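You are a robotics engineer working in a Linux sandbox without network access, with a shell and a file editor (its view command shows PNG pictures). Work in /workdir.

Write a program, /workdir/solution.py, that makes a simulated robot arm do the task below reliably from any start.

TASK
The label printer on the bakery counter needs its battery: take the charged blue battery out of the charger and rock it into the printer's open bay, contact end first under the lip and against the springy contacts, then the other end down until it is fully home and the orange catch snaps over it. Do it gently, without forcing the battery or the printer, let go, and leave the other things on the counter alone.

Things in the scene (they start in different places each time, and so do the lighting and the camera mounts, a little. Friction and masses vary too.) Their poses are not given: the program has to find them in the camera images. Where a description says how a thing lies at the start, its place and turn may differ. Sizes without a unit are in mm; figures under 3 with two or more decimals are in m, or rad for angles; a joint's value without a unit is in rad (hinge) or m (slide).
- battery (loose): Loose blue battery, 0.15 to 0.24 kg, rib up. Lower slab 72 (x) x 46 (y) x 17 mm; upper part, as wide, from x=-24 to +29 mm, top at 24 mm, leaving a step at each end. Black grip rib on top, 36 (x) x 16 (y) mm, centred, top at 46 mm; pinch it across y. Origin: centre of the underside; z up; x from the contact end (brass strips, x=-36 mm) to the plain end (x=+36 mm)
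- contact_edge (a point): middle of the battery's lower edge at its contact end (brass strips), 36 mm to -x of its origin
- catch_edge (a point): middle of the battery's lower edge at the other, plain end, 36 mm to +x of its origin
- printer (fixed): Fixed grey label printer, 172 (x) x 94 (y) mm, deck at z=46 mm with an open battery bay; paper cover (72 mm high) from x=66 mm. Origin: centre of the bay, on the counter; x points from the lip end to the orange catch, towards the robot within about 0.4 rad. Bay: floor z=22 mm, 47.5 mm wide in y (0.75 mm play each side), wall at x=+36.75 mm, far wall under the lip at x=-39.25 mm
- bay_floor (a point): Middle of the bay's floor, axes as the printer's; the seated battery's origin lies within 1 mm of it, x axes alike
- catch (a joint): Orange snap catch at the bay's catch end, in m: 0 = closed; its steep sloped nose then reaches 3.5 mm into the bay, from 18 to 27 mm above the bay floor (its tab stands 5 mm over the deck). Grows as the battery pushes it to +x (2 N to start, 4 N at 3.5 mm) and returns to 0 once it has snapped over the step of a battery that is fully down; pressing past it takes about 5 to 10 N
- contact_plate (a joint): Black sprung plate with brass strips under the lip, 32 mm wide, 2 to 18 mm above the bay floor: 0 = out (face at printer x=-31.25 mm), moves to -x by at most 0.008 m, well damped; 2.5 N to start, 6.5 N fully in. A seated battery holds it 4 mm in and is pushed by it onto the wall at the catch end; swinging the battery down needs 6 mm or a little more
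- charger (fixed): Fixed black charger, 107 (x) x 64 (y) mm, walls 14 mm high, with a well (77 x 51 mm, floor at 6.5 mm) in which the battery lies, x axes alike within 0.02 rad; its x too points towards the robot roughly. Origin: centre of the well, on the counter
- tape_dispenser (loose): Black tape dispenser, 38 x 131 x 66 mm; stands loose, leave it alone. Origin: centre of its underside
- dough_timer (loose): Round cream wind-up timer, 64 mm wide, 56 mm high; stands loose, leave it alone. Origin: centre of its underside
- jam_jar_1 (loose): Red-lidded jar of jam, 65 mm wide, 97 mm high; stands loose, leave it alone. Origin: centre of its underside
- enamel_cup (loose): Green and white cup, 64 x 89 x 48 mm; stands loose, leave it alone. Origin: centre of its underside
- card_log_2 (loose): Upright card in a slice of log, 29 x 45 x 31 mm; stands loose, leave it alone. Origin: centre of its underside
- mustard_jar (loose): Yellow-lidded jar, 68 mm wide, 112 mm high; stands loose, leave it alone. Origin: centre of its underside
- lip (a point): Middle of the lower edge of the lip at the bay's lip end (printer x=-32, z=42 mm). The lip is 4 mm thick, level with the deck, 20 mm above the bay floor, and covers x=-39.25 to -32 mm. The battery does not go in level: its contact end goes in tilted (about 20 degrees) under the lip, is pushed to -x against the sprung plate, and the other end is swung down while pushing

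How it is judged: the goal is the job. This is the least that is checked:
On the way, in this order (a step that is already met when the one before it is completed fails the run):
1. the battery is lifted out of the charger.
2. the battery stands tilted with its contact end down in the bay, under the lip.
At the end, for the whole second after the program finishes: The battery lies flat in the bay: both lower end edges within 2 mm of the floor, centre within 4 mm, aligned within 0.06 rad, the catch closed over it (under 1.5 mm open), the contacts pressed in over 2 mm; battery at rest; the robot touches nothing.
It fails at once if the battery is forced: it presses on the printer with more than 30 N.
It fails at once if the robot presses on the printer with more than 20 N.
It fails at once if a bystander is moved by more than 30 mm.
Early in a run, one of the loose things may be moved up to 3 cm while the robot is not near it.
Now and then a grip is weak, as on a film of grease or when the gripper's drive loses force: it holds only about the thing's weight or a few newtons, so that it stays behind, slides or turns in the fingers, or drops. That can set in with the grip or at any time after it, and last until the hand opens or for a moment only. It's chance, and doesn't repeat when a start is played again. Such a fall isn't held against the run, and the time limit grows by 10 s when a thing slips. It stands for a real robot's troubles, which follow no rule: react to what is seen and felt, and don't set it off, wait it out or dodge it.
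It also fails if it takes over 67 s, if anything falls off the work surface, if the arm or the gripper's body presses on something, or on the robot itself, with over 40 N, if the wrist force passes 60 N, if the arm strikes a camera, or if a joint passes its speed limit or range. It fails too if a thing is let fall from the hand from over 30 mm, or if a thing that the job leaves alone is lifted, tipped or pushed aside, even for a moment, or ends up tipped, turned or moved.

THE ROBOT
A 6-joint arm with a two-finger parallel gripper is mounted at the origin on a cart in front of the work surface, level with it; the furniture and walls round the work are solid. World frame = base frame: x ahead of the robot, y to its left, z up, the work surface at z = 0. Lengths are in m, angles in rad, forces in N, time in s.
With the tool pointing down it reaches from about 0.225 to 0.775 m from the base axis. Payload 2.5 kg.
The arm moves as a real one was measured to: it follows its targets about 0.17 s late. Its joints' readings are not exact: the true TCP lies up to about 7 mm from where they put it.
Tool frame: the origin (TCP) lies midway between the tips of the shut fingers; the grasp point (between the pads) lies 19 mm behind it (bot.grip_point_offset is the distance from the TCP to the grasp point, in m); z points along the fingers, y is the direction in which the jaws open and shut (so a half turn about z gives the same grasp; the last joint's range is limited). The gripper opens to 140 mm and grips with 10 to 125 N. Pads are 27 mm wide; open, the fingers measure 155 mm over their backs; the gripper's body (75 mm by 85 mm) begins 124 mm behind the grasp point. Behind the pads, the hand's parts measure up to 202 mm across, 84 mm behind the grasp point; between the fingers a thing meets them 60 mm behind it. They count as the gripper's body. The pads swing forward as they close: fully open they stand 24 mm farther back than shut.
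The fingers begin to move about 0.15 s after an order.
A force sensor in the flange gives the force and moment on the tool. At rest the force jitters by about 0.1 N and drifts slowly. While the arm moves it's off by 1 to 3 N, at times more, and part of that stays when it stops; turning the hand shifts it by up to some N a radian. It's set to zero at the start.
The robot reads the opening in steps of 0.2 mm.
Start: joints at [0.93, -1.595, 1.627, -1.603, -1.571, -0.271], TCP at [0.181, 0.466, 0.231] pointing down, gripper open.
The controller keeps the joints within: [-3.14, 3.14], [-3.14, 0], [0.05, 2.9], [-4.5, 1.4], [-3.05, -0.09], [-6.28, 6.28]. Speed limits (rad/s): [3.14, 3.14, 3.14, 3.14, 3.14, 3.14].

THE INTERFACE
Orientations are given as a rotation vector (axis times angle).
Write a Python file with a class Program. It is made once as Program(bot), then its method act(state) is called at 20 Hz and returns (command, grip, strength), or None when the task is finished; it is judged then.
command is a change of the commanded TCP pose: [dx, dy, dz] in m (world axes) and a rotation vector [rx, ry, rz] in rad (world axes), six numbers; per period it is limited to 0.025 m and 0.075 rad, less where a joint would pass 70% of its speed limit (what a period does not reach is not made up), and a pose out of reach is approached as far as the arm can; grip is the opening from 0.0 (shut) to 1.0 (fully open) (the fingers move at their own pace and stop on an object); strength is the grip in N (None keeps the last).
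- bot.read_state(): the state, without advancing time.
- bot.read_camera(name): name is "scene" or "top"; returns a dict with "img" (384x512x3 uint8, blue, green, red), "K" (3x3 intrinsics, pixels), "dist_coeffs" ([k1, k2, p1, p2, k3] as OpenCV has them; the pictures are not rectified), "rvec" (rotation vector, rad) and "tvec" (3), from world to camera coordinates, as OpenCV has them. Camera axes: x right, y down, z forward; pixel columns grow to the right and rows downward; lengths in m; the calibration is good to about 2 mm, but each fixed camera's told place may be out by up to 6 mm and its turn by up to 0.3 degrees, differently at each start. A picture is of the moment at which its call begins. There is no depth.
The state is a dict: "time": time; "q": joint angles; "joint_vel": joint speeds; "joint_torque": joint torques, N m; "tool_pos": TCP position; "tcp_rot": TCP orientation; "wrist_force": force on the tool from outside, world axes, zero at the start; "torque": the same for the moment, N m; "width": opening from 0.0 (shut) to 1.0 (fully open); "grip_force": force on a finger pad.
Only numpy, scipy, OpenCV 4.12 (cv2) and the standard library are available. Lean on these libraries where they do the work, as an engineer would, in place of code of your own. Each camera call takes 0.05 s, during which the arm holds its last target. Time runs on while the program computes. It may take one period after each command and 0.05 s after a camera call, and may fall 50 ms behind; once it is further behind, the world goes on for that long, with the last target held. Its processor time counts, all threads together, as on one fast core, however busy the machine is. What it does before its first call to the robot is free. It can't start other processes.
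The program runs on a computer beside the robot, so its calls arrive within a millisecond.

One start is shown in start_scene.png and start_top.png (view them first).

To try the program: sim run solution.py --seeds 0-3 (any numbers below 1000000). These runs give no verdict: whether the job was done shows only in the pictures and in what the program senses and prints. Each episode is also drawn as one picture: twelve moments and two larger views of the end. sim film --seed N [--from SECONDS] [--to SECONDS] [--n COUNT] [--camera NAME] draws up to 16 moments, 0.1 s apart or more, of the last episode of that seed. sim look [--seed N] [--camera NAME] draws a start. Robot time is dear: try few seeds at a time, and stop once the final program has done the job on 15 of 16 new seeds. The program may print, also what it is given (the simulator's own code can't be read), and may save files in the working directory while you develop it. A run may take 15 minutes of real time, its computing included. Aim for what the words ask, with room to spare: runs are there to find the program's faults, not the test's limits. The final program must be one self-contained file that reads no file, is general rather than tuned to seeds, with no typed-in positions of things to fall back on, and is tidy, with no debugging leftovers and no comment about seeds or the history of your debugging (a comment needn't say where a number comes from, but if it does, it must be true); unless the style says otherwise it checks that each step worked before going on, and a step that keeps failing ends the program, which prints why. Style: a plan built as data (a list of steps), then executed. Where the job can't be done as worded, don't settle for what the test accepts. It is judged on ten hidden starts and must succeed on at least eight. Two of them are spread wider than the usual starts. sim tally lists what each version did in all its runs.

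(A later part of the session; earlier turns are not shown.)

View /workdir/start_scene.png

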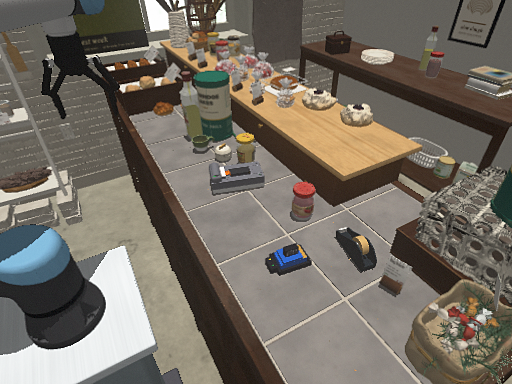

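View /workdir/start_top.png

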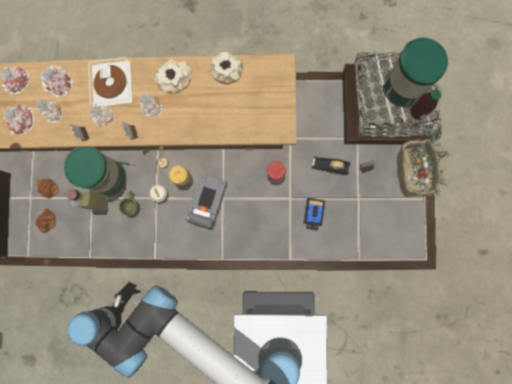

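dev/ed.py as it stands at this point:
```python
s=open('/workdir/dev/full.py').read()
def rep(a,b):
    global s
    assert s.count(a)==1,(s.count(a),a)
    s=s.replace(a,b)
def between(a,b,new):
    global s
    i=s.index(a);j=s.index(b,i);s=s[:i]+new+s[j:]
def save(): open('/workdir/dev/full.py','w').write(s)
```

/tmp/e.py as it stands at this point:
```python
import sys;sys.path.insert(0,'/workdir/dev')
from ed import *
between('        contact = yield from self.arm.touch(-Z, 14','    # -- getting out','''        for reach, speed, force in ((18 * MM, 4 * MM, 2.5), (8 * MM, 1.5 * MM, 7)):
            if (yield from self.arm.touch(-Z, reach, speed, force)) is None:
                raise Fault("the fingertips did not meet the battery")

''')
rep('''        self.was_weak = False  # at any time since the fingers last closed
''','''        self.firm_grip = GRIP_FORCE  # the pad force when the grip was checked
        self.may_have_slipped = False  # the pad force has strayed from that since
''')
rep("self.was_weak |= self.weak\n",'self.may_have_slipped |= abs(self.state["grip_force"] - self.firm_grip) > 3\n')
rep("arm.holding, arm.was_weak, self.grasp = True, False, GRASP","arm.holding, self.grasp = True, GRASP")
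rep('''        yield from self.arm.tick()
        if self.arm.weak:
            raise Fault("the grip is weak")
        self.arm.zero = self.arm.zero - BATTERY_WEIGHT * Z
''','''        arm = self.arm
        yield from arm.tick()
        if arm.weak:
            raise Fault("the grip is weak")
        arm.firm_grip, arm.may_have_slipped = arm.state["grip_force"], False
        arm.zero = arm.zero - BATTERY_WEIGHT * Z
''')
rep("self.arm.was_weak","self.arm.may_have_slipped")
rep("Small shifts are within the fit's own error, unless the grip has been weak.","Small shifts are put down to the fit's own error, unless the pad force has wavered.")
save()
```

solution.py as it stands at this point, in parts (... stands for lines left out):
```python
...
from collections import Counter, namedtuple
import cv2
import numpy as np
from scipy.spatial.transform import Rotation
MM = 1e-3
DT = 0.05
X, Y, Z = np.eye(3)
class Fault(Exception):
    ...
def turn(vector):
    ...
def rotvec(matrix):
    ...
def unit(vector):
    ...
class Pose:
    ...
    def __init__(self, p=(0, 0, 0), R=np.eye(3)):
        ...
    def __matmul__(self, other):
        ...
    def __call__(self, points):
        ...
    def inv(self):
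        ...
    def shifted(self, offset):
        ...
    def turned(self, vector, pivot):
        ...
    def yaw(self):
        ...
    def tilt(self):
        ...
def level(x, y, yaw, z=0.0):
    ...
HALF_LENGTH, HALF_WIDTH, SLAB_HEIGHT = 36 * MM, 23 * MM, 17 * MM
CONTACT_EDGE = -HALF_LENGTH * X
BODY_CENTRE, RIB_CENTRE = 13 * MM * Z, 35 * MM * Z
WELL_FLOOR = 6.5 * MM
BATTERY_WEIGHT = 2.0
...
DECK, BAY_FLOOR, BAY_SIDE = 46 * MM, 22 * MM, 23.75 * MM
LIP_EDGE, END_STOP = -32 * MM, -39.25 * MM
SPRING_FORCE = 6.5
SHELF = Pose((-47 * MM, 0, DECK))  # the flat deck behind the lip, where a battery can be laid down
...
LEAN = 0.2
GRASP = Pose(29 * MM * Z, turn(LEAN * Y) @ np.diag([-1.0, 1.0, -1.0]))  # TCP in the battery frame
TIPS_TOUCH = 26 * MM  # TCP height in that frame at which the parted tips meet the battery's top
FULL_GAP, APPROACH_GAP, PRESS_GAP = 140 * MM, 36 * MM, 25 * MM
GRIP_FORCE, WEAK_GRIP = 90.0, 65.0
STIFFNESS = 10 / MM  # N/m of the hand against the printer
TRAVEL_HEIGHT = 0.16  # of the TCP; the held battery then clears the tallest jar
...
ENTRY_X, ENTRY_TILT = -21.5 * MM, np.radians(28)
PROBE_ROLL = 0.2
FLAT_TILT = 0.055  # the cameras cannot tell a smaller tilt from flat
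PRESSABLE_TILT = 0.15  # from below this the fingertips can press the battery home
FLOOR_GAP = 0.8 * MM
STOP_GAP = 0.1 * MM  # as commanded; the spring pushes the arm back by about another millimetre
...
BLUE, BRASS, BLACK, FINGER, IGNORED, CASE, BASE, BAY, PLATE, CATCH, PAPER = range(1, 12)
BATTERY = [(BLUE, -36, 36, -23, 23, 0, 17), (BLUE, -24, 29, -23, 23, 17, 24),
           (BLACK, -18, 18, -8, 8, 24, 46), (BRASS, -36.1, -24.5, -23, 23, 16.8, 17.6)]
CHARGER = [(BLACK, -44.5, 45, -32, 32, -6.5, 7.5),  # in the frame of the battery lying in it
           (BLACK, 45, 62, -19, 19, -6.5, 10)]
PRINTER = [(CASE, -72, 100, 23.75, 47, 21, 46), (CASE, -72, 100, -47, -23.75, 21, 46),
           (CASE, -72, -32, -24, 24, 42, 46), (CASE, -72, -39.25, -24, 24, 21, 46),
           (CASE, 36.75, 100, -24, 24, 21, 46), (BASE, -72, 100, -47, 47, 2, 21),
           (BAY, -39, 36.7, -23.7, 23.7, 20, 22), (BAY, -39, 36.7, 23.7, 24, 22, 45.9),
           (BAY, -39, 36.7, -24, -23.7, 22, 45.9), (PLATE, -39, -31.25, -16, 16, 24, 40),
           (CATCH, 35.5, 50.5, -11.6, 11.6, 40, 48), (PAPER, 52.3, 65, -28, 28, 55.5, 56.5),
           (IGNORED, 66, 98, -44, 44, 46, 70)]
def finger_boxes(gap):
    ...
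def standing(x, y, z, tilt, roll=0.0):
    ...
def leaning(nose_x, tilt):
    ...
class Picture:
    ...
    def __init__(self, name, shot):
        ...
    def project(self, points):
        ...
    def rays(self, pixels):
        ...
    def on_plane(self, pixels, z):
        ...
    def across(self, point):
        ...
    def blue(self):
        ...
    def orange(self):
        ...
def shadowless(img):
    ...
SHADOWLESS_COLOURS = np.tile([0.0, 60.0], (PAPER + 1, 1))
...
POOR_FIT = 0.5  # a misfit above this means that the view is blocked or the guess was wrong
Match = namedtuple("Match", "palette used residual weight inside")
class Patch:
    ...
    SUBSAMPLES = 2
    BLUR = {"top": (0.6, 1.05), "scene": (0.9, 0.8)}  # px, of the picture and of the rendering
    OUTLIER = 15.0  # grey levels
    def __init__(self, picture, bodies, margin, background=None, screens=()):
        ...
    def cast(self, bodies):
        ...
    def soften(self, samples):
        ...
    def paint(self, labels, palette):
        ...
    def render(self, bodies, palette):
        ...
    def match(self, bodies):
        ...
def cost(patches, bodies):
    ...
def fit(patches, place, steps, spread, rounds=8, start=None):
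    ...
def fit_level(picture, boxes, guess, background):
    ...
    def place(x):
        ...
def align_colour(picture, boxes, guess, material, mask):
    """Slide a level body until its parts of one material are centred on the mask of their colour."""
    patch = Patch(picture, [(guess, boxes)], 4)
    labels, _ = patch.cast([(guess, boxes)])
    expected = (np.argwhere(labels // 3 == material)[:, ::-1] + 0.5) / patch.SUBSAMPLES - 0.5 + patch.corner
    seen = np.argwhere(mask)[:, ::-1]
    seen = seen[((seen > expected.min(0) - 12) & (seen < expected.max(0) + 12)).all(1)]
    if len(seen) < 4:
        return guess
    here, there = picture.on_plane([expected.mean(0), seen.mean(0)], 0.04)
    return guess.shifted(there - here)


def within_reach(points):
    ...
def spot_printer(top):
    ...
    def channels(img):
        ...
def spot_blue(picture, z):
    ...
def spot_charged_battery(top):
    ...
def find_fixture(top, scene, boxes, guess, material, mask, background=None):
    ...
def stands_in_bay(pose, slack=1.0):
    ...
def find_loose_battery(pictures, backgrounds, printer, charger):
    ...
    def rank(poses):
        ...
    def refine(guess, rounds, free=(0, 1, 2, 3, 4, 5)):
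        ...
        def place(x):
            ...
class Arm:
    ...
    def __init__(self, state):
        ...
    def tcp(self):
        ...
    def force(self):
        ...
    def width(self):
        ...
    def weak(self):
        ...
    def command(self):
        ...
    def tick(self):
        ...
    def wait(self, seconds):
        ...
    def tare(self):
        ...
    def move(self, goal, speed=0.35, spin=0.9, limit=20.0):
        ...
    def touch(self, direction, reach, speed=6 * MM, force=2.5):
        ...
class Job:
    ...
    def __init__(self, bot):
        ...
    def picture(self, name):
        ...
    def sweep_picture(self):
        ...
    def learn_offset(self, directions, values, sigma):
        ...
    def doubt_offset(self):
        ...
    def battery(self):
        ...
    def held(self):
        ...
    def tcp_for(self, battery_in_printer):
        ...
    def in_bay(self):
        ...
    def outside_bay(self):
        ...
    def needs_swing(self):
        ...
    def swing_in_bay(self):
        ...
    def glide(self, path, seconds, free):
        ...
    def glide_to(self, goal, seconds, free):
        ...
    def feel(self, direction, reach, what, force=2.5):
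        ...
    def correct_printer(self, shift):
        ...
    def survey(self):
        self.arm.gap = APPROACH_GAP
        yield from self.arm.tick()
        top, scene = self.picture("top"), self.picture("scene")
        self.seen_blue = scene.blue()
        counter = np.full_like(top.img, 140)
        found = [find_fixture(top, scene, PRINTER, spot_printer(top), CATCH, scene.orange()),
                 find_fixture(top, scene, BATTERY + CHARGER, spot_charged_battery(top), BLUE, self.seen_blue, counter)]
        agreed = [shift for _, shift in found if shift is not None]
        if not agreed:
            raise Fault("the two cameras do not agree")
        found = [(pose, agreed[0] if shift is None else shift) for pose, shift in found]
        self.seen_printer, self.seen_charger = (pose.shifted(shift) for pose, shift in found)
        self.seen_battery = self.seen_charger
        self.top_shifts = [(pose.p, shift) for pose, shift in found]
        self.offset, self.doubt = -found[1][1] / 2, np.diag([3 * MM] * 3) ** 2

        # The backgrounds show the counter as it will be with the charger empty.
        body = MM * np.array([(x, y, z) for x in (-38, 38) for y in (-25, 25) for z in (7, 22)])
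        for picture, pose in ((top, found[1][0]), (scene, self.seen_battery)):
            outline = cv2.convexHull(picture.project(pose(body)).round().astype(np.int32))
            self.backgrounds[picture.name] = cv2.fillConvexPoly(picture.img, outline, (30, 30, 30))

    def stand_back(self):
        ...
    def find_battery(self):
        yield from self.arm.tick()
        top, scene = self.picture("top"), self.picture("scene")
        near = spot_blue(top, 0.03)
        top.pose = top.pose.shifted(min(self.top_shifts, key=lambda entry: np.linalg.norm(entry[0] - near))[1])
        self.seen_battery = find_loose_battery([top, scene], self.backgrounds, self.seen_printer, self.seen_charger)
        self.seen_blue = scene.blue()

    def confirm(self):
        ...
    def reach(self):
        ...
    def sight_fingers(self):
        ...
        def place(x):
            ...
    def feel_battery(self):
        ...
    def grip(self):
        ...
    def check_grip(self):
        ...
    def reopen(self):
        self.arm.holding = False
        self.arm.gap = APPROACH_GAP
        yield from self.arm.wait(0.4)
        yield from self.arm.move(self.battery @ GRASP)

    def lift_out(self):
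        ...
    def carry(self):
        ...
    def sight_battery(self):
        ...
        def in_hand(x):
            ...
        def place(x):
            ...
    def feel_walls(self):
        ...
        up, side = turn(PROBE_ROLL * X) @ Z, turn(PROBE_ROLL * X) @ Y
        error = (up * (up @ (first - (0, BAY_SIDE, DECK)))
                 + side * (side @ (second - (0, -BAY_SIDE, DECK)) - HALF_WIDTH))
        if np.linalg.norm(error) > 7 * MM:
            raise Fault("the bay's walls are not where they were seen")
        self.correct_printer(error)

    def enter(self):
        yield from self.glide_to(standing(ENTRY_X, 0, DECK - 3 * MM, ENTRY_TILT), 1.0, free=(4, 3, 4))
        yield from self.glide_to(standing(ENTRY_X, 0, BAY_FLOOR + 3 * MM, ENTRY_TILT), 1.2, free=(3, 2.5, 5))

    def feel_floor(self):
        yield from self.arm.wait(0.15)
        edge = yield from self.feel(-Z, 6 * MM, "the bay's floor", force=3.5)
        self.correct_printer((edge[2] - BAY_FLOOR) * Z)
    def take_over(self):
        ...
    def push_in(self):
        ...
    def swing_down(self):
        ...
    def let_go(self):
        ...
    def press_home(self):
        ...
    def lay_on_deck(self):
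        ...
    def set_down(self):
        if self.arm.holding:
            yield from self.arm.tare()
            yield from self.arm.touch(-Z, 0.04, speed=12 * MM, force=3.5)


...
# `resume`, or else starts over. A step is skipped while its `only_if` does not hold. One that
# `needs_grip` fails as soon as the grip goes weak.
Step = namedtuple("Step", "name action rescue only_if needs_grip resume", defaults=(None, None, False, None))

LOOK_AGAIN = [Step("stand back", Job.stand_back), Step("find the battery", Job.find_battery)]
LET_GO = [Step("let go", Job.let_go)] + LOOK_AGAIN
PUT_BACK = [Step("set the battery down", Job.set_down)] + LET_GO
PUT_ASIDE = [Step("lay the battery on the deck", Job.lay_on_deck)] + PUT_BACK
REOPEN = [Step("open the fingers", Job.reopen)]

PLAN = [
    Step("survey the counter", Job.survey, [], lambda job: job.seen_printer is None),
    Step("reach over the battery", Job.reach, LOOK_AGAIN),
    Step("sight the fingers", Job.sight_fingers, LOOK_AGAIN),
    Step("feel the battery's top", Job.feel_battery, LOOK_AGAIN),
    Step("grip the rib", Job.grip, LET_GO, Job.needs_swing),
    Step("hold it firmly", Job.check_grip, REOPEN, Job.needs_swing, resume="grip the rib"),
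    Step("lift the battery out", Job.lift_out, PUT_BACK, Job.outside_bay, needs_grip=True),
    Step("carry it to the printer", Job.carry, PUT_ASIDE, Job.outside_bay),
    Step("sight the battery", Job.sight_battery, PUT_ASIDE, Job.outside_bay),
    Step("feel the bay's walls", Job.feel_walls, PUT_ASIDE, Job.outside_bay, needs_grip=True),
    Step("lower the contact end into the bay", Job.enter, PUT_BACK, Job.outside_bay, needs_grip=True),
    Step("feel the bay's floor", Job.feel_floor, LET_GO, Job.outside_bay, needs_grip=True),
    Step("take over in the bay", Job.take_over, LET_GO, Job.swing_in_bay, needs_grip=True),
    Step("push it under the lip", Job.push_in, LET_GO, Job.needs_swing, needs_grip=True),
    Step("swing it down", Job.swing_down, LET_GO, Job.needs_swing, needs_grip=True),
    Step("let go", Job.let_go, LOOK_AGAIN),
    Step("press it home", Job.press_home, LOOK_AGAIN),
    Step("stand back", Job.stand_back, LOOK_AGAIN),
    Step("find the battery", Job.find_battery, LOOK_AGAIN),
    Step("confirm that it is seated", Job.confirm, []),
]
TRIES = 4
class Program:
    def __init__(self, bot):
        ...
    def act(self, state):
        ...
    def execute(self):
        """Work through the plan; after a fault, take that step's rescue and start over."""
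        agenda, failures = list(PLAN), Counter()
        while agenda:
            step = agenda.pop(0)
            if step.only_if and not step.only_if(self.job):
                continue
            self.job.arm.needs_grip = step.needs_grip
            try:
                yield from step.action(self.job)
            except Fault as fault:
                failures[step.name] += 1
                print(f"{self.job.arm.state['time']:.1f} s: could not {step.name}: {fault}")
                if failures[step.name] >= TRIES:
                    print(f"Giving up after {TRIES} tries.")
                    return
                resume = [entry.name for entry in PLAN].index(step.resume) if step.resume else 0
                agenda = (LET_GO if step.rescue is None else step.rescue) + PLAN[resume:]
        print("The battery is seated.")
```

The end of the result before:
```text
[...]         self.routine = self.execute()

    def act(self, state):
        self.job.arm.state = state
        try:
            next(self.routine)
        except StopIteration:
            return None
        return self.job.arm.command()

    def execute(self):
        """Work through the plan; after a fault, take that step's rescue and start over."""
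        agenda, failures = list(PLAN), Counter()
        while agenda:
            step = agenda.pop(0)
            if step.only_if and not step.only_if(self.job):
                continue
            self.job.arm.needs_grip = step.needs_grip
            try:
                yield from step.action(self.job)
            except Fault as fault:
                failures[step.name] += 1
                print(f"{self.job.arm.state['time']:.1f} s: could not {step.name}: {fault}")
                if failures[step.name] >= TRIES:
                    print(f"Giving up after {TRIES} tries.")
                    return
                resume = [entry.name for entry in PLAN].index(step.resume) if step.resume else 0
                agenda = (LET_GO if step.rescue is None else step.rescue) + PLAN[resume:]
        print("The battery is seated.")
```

```bash
cd /workdir; cat > /tmp/e.py <<'E'
import sys;sys.path.insert(0,'/workdir/dev')
from ed import *
rep('''    seen = np.argwhere(mask)[:, ::-1]
''','''    if len(expected) == 0:
        return guess
    seen = np.argwhere(mask)[:, ::-1]
''')
rep('''        found = [find_fixture(top, scene, PRINTER, spot_printer(top), CATCH, scene.orange()),
                 find_fixture(top, scene, BATTERY + CHARGER, spot_charged_battery(top), BLUE, self.seen_blue, counter)]
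''','''        printer, battery = spot_printer(top), spot_charged_battery(top)
        found = [find_fixture(top, scene, PRINTER, printer, CATCH, scene.orange()),
                 find_fixture(top, scene, BATTERY + CHARGER, battery, BLUE, self.seen_blue, counter)]
''')
rep('''find_loose_battery([top, scene], self.backgrounds, self.seen_printer, self.seen_charger)''','''find_loose_battery([top, scene], self.backgrounds,
                                               self.seen_printer, self.seen_charger)''')
rep("touch(-Z, 0.04, speed=12","touch(-Z, TRAVEL_HEIGHT, speed=12")
rep('Job.lay_on_deck)] + PUT_BACK','Job.lay_on_deck, PUT_BACK)] + PUT_BACK')
rep("take that step's rescue and start over.","take that step's rescue and try again.")
rep('''    def enter(self):
''','''    def enter(self):
        """Take the roll off, then sink between the lip and the catch."""
''')
rep('''        self.arm.gap = APPROACH_GAP
        yield from self.arm.tick()
        top, scene''','''        """Find the printer, and the battery in its charger, with both cameras."""
        self.arm.gap = APPROACH_GAP
        yield from self.arm.tick()
        top, scene''')
save()
E
python3 /tmp/e.py; grep -v DBG dev/full.py > solution.py; python3 -m pyflakes solution.py; sim run solution.py --seeds 100-107
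```

```text
seed 100: ran (33.22 s, 1.37 s of it while the program computed)
  peaks (forces smoothed over 0.04 s; joint_speed as a share of its limit): {'wrist_N': 10.34, 'joint_speed': 0.4}
  printed:
    The battery is seated.
seed 101: ran (33.21 s, 1.61 s of it while the program computed)
  peaks (forces smoothed over 0.04 s; joint_speed as a share of its limit): {'wrist_N': 10.17, 'joint_speed': 0.28}
  printed:
    The battery is seated.
seed 102: ran (33.25 s, 1.35 s of it while the program computed)
  peaks (forces smoothed over 0.04 s; joint_speed as a share of its limit): {'wrist_N': 10.76, 'joint_speed': 0.48}
  printed:
    The battery is seated.
seed 103: ran (33.51 s, 1.71 s of it while the program computed)
  peaks (forces smoothed over 0.04 s; joint_speed as a share of its limit): {'wrist_N': 11.34, 'joint_speed': 0.3}
  printed:
    The battery is seated.
seed 104: ran (33.27 s, 1.22 s of it while the program computed)
  peaks (forces smoothed over 0.04 s; joint_speed as a share of its limit): {'wrist_N': 10.35, 'joint_speed': 0.42}
  printed:
    The battery is seated.
seed 105: ran (33.03 s, 1.23 s of it while the program computed)
  peaks (forces smoothed over 0.04 s; joint_speed as a share of its limit): {'wrist_N': 11.35, 'joint_speed': 0.45}
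  printed:
    The battery is seated.
seed 106: ran (33.89 s, 1.79 s of it while the program computed)
  peaks (forces smoothed over 0.04 s; joint_speed as a share of its limit): {'wrist_N': 12.34, 'joint_speed': 0.25}
  printed:
    The battery is seated.
seed 107: ran (35.03 s, 1.38 s of it while the program computed)
  peaks (forces smoothed over 0.04 s; joint_speed as a share of its limit): {'wrist_N': 10.54, 'joint_speed': 0.38}
  printed:
    The battery is seated.
seed 100 drawn, picture: /workdir/pics/film_38_100.png
seed 101 drawn, picture: /workdir/pics/film_38_101.png
seed 102 drawn, picture: /workdir/pics/film_38_102.png
seed 103 drawn, picture: /workdir/pics/film_38_103.png
seed 104 drawn, picture: /workdir/pics/film_38_104.png
seed 105 drawn, picture: /workdir/pics/film_38_105.png
seed 106 drawn, picture: /workdir/pics/film_38_106.png
seed 107 drawn, picture: /workdir/pics/film_38_107.png
8 run
```

```bash
cd /workdir; sim run solution.py --seeds 108-115 | grep -v drawn; sim tally | tail -4; python3 - <<'E'
import cv2,glob,numpy as np
T=[]
for s in range(100,116):
    im=cv2.imread(glob.glob(f'pics/film_*_{s}.png')[-1]);a=im[675:,600:].astype(int)
    m=(a[...,0]-a[...,2]>90)&(a[...,0]-a[...,1]>60);m[:150]=0;m[:,:200]=0
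    v,u=np.median(np.argwhere(m),0).astype(int);c=cv2.getRectSubPix(a.astype('uint8'),(100,80),(float(u),float(v)))
    c=cv2.resize(c,None,fx=4.5,fy=4.5,interpolation=cv2.INTER_CUBIC);cv2.putText(c,str(s),(5,25),0,.8,(0,255,255),2);T.append(c)
cv2.imwrite('dev/c.png',np.vstack([np.hstack(T[i:i+4]) for i in range(0,16,4)]))
E
```

View /workdir/dev/c.png

```text
seed 108: ran (35.83 s, 1.28 s of it while the program computed)
  peaks (forces smoothed over 0.04 s; joint_speed as a share of its limit): {'wrist_N': 10.52, 'joint_speed': 0.53}
  printed:
    The battery is seated.
seed 109: ran (34.41 s, 1.66 s of it while the program computed)
  peaks (forces smoothed over 0.04 s; joint_speed as a share of its limit): {'wrist_N': 15.12, 'joint_speed': 0.3}
  printed:
    The battery is seated.
seed 110: ran (33.42 s, 1.68 s of it while the program computed)
  peaks (forces smoothed over 0.04 s; joint_speed as a share of its limit): {'wrist_N': 10.81, 'joint_speed': 0.28}
  printed:
    The battery is seated.
seed 111: ran (34.18 s, 1.98 s of it while the program computed)
  peaks (forces smoothed over 0.04 s; joint_speed as a share of its limit): {'wrist_N': 10.53, 'joint_speed': 0.42}
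  printed:
    The battery is seated.
seed 112: ran (33.87 s, 1.22 s of it while the program computed)
  peaks (forces smoothed over 0.04 s; joint_speed as a share of its limit): {'wrist_N': 12.88, 'joint_speed': 0.43}
  printed:
    The battery is seated.
seed 113: ran (33.62 s, 1.32 s of it while the program computed)
  peaks (forces smoothed over 0.04 s; joint_speed as a share of its limit): {'wrist_N': 10.5, 'joint_speed': 0.28}
  printed:
    The battery is seated.
seed 114: ran (34.03 s, 1.62 s of it while the program computed)
  peaks (forces smoothed over 0.04 s; joint_speed as a share of its limit): {'wrist_N': 10.62, 'joint_speed': 0.43}
  printed:
    The battery is seated.
seed 115: ran (36.88 s, 2.08 s of it while the program computed)
  peaks (forces smoothed over 0.04 s; joint_speed as a share of its limit): {'wrist_N': 13.34, 'joint_speed': 0.35}
  printed:
    8.9 s: could not hold it firmly: the grip is weak
    The battery is seated.
8 run
version 7, dev/i_wall.py: 2 runs, on seeds 20; peak wrist force 14 N, highest fall 0 mm, largest shift of a thing to be left alone 0 mm
version 8, dev/wrap.py: 7 runs, on seeds 12,21-26; peak wrist force 16 N, highest fall 1 mm, largest shift of a thing to be left alone 0 mm
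version 9, dev/i_late.py: 2 runs, on seeds 27-28; peak wrist force 14 N, highest fall 1 mm, largest shift of a thing to be left alone 0 mm
version 10, solution.py as it stands: 16 runs, on seeds 100-115; peak wrist force 15 N, highest fall 0 mm, largest shift of a thing to be left alone 0 mm
```

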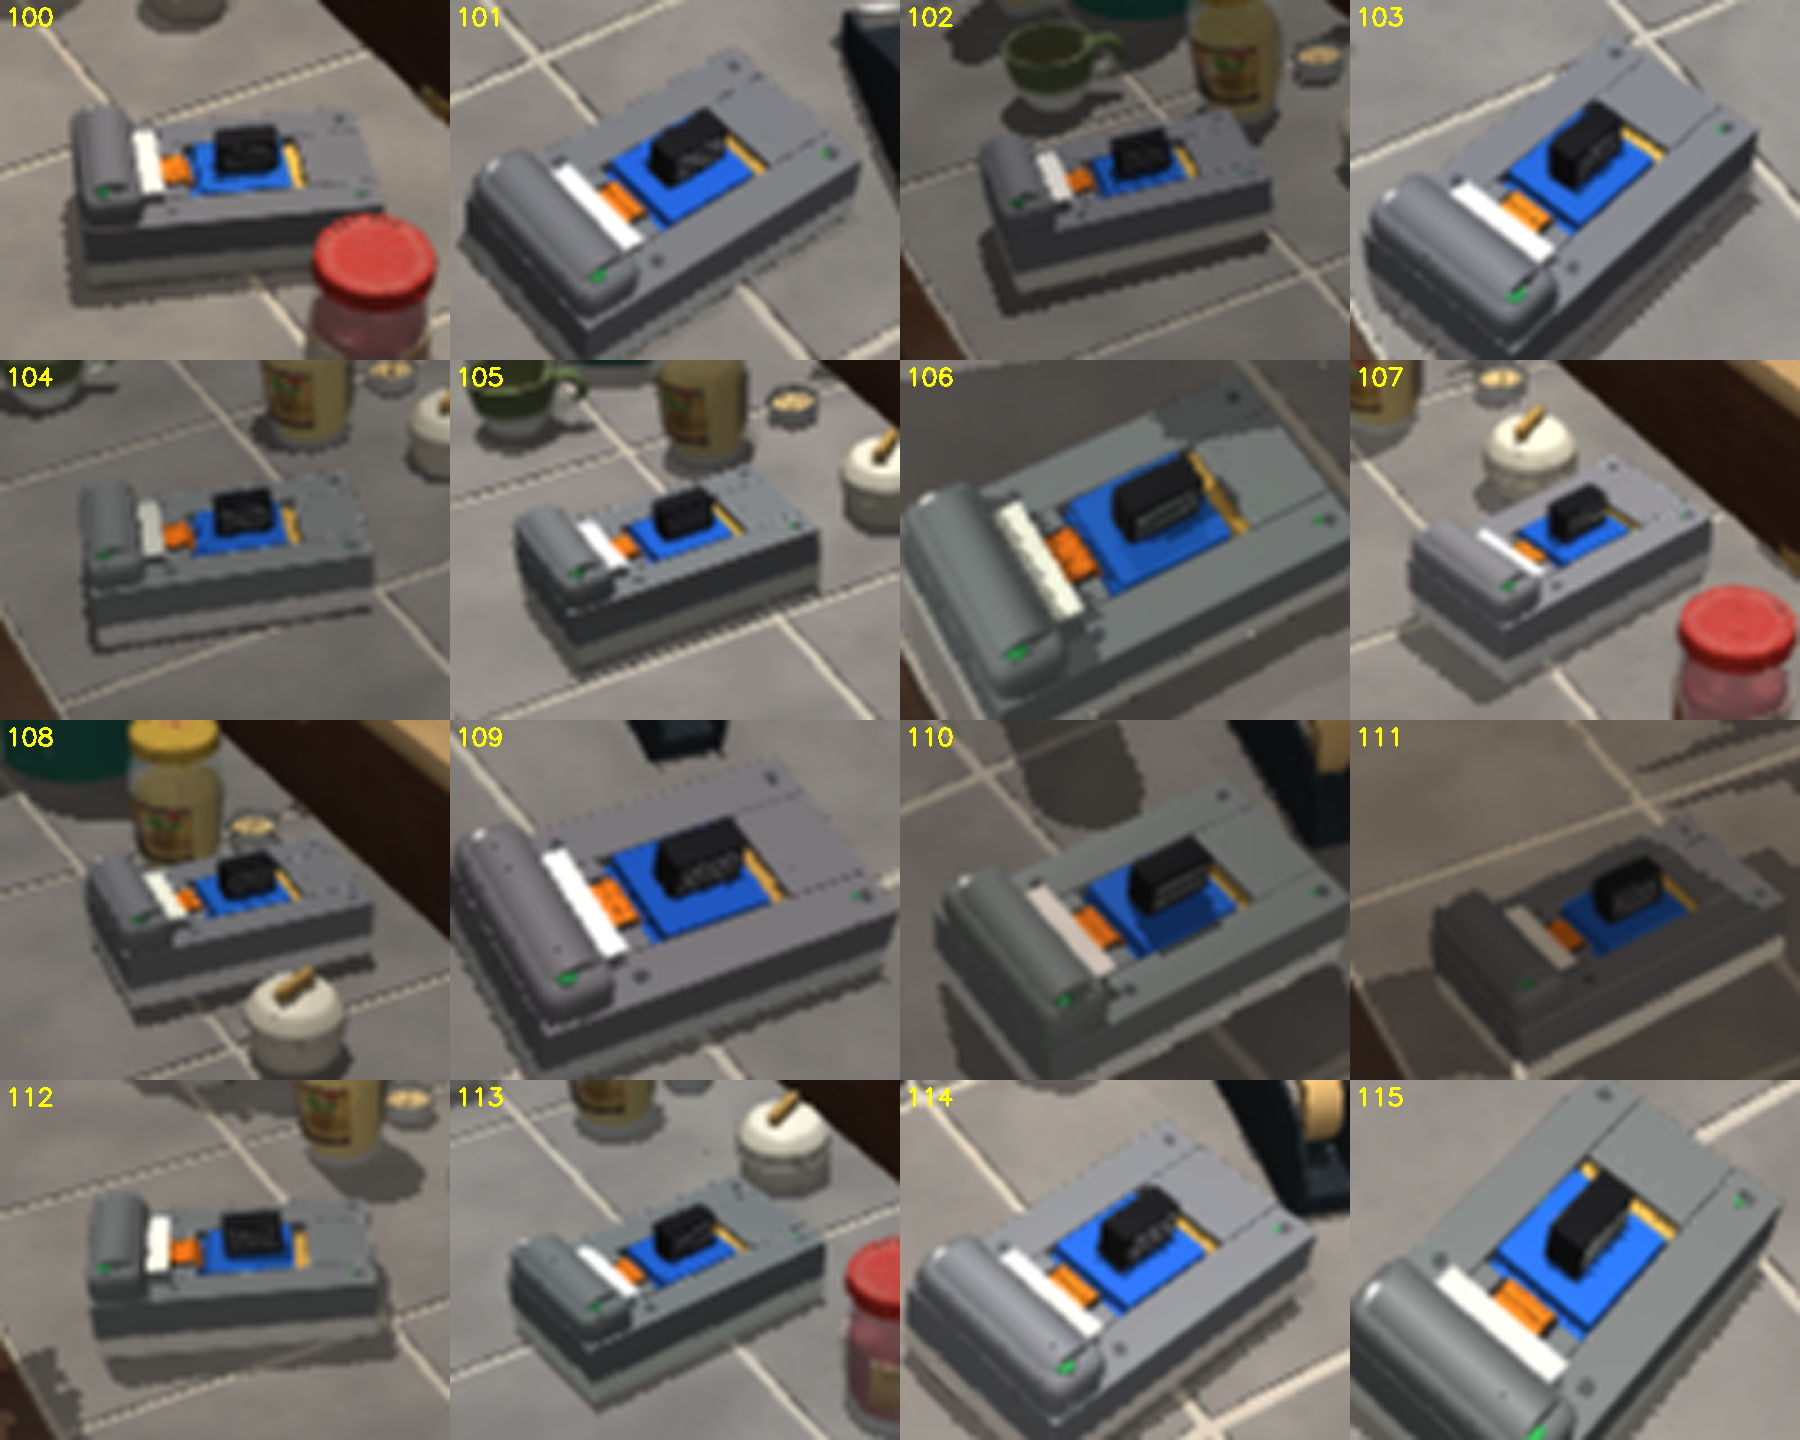

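```bash
cd /workdir; sim tally; grep -nEi "dbg|seed|open\(|pickle|import|print" solution.py | grep -vi printer; wc -l solution.py
```

```text
version 1, dev/grab.py: 4 runs, on seeds 0-3; peak wrist force 0 N, highest fall 0 mm, largest shift of a thing to be left alone 0 mm
version 2, dev/explore.py: 2 runs, on seeds 0-1; peak wrist force 21 N, highest fall 0 mm, largest shift of a thing to be left alone 0 mm
version 3, dev/wrap.py: 9 runs, on seeds 0-1,10-15; peak wrist force 21 N, highest fall 0 mm, largest shift of a thing to be left alone 0 mm
version 4, dev/i_drop.py: 2 runs, on seeds 16-17; peak wrist force 13 N, highest fall 95 mm, largest shift of a thing to be left alone 0 mm
version 5, dev/i_enter.py: 1 runs, on seeds 18; peak wrist force 19 N, highest fall 0 mm, largest shift of a thing to be left alone 0 mm
version 6, dev/i_swing.py: 1 runs, on seeds 19; peak wrist force 15 N, highest fall 0 mm, largest shift of a thing to be left alone 0 mm
version 7, dev/i_wall.py: 2 runs, on seeds 20; peak wrist force 14 N, highest fall 0 mm, largest shift of a thing to be left alone 0 mm
version 8, dev/wrap.py: 7 runs, on seeds 12,21-26; peak wrist force 16 N, highest fall 1 mm, largest shift of a thing to be left alone 0 mm
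version 9, dev/i_late.py: 2 runs, on seeds 27-28; peak wrist force 14 N, highest fall 1 mm, largest shift of a thing to be left alone 0 mm
version 10, solution.py as it stands: 16 runs, on seeds 100-115; peak wrist force 15 N, highest fall 0 mm, largest shift of a thing to be left alone 0 mm
7:from collections import Counter, namedtuple
9:import cv2
10:import numpy as np
11:from scipy.spatial.transform import Rotation
780:    def reopen(self):
984:                print(f"{self.job.arm.state['time']:.1f} s: could not {step.name}: {fault}")
986:                    print(f"Giving up after {TRIES} tries.")
990:        print("The battery is seated.")
990 solution.py
```

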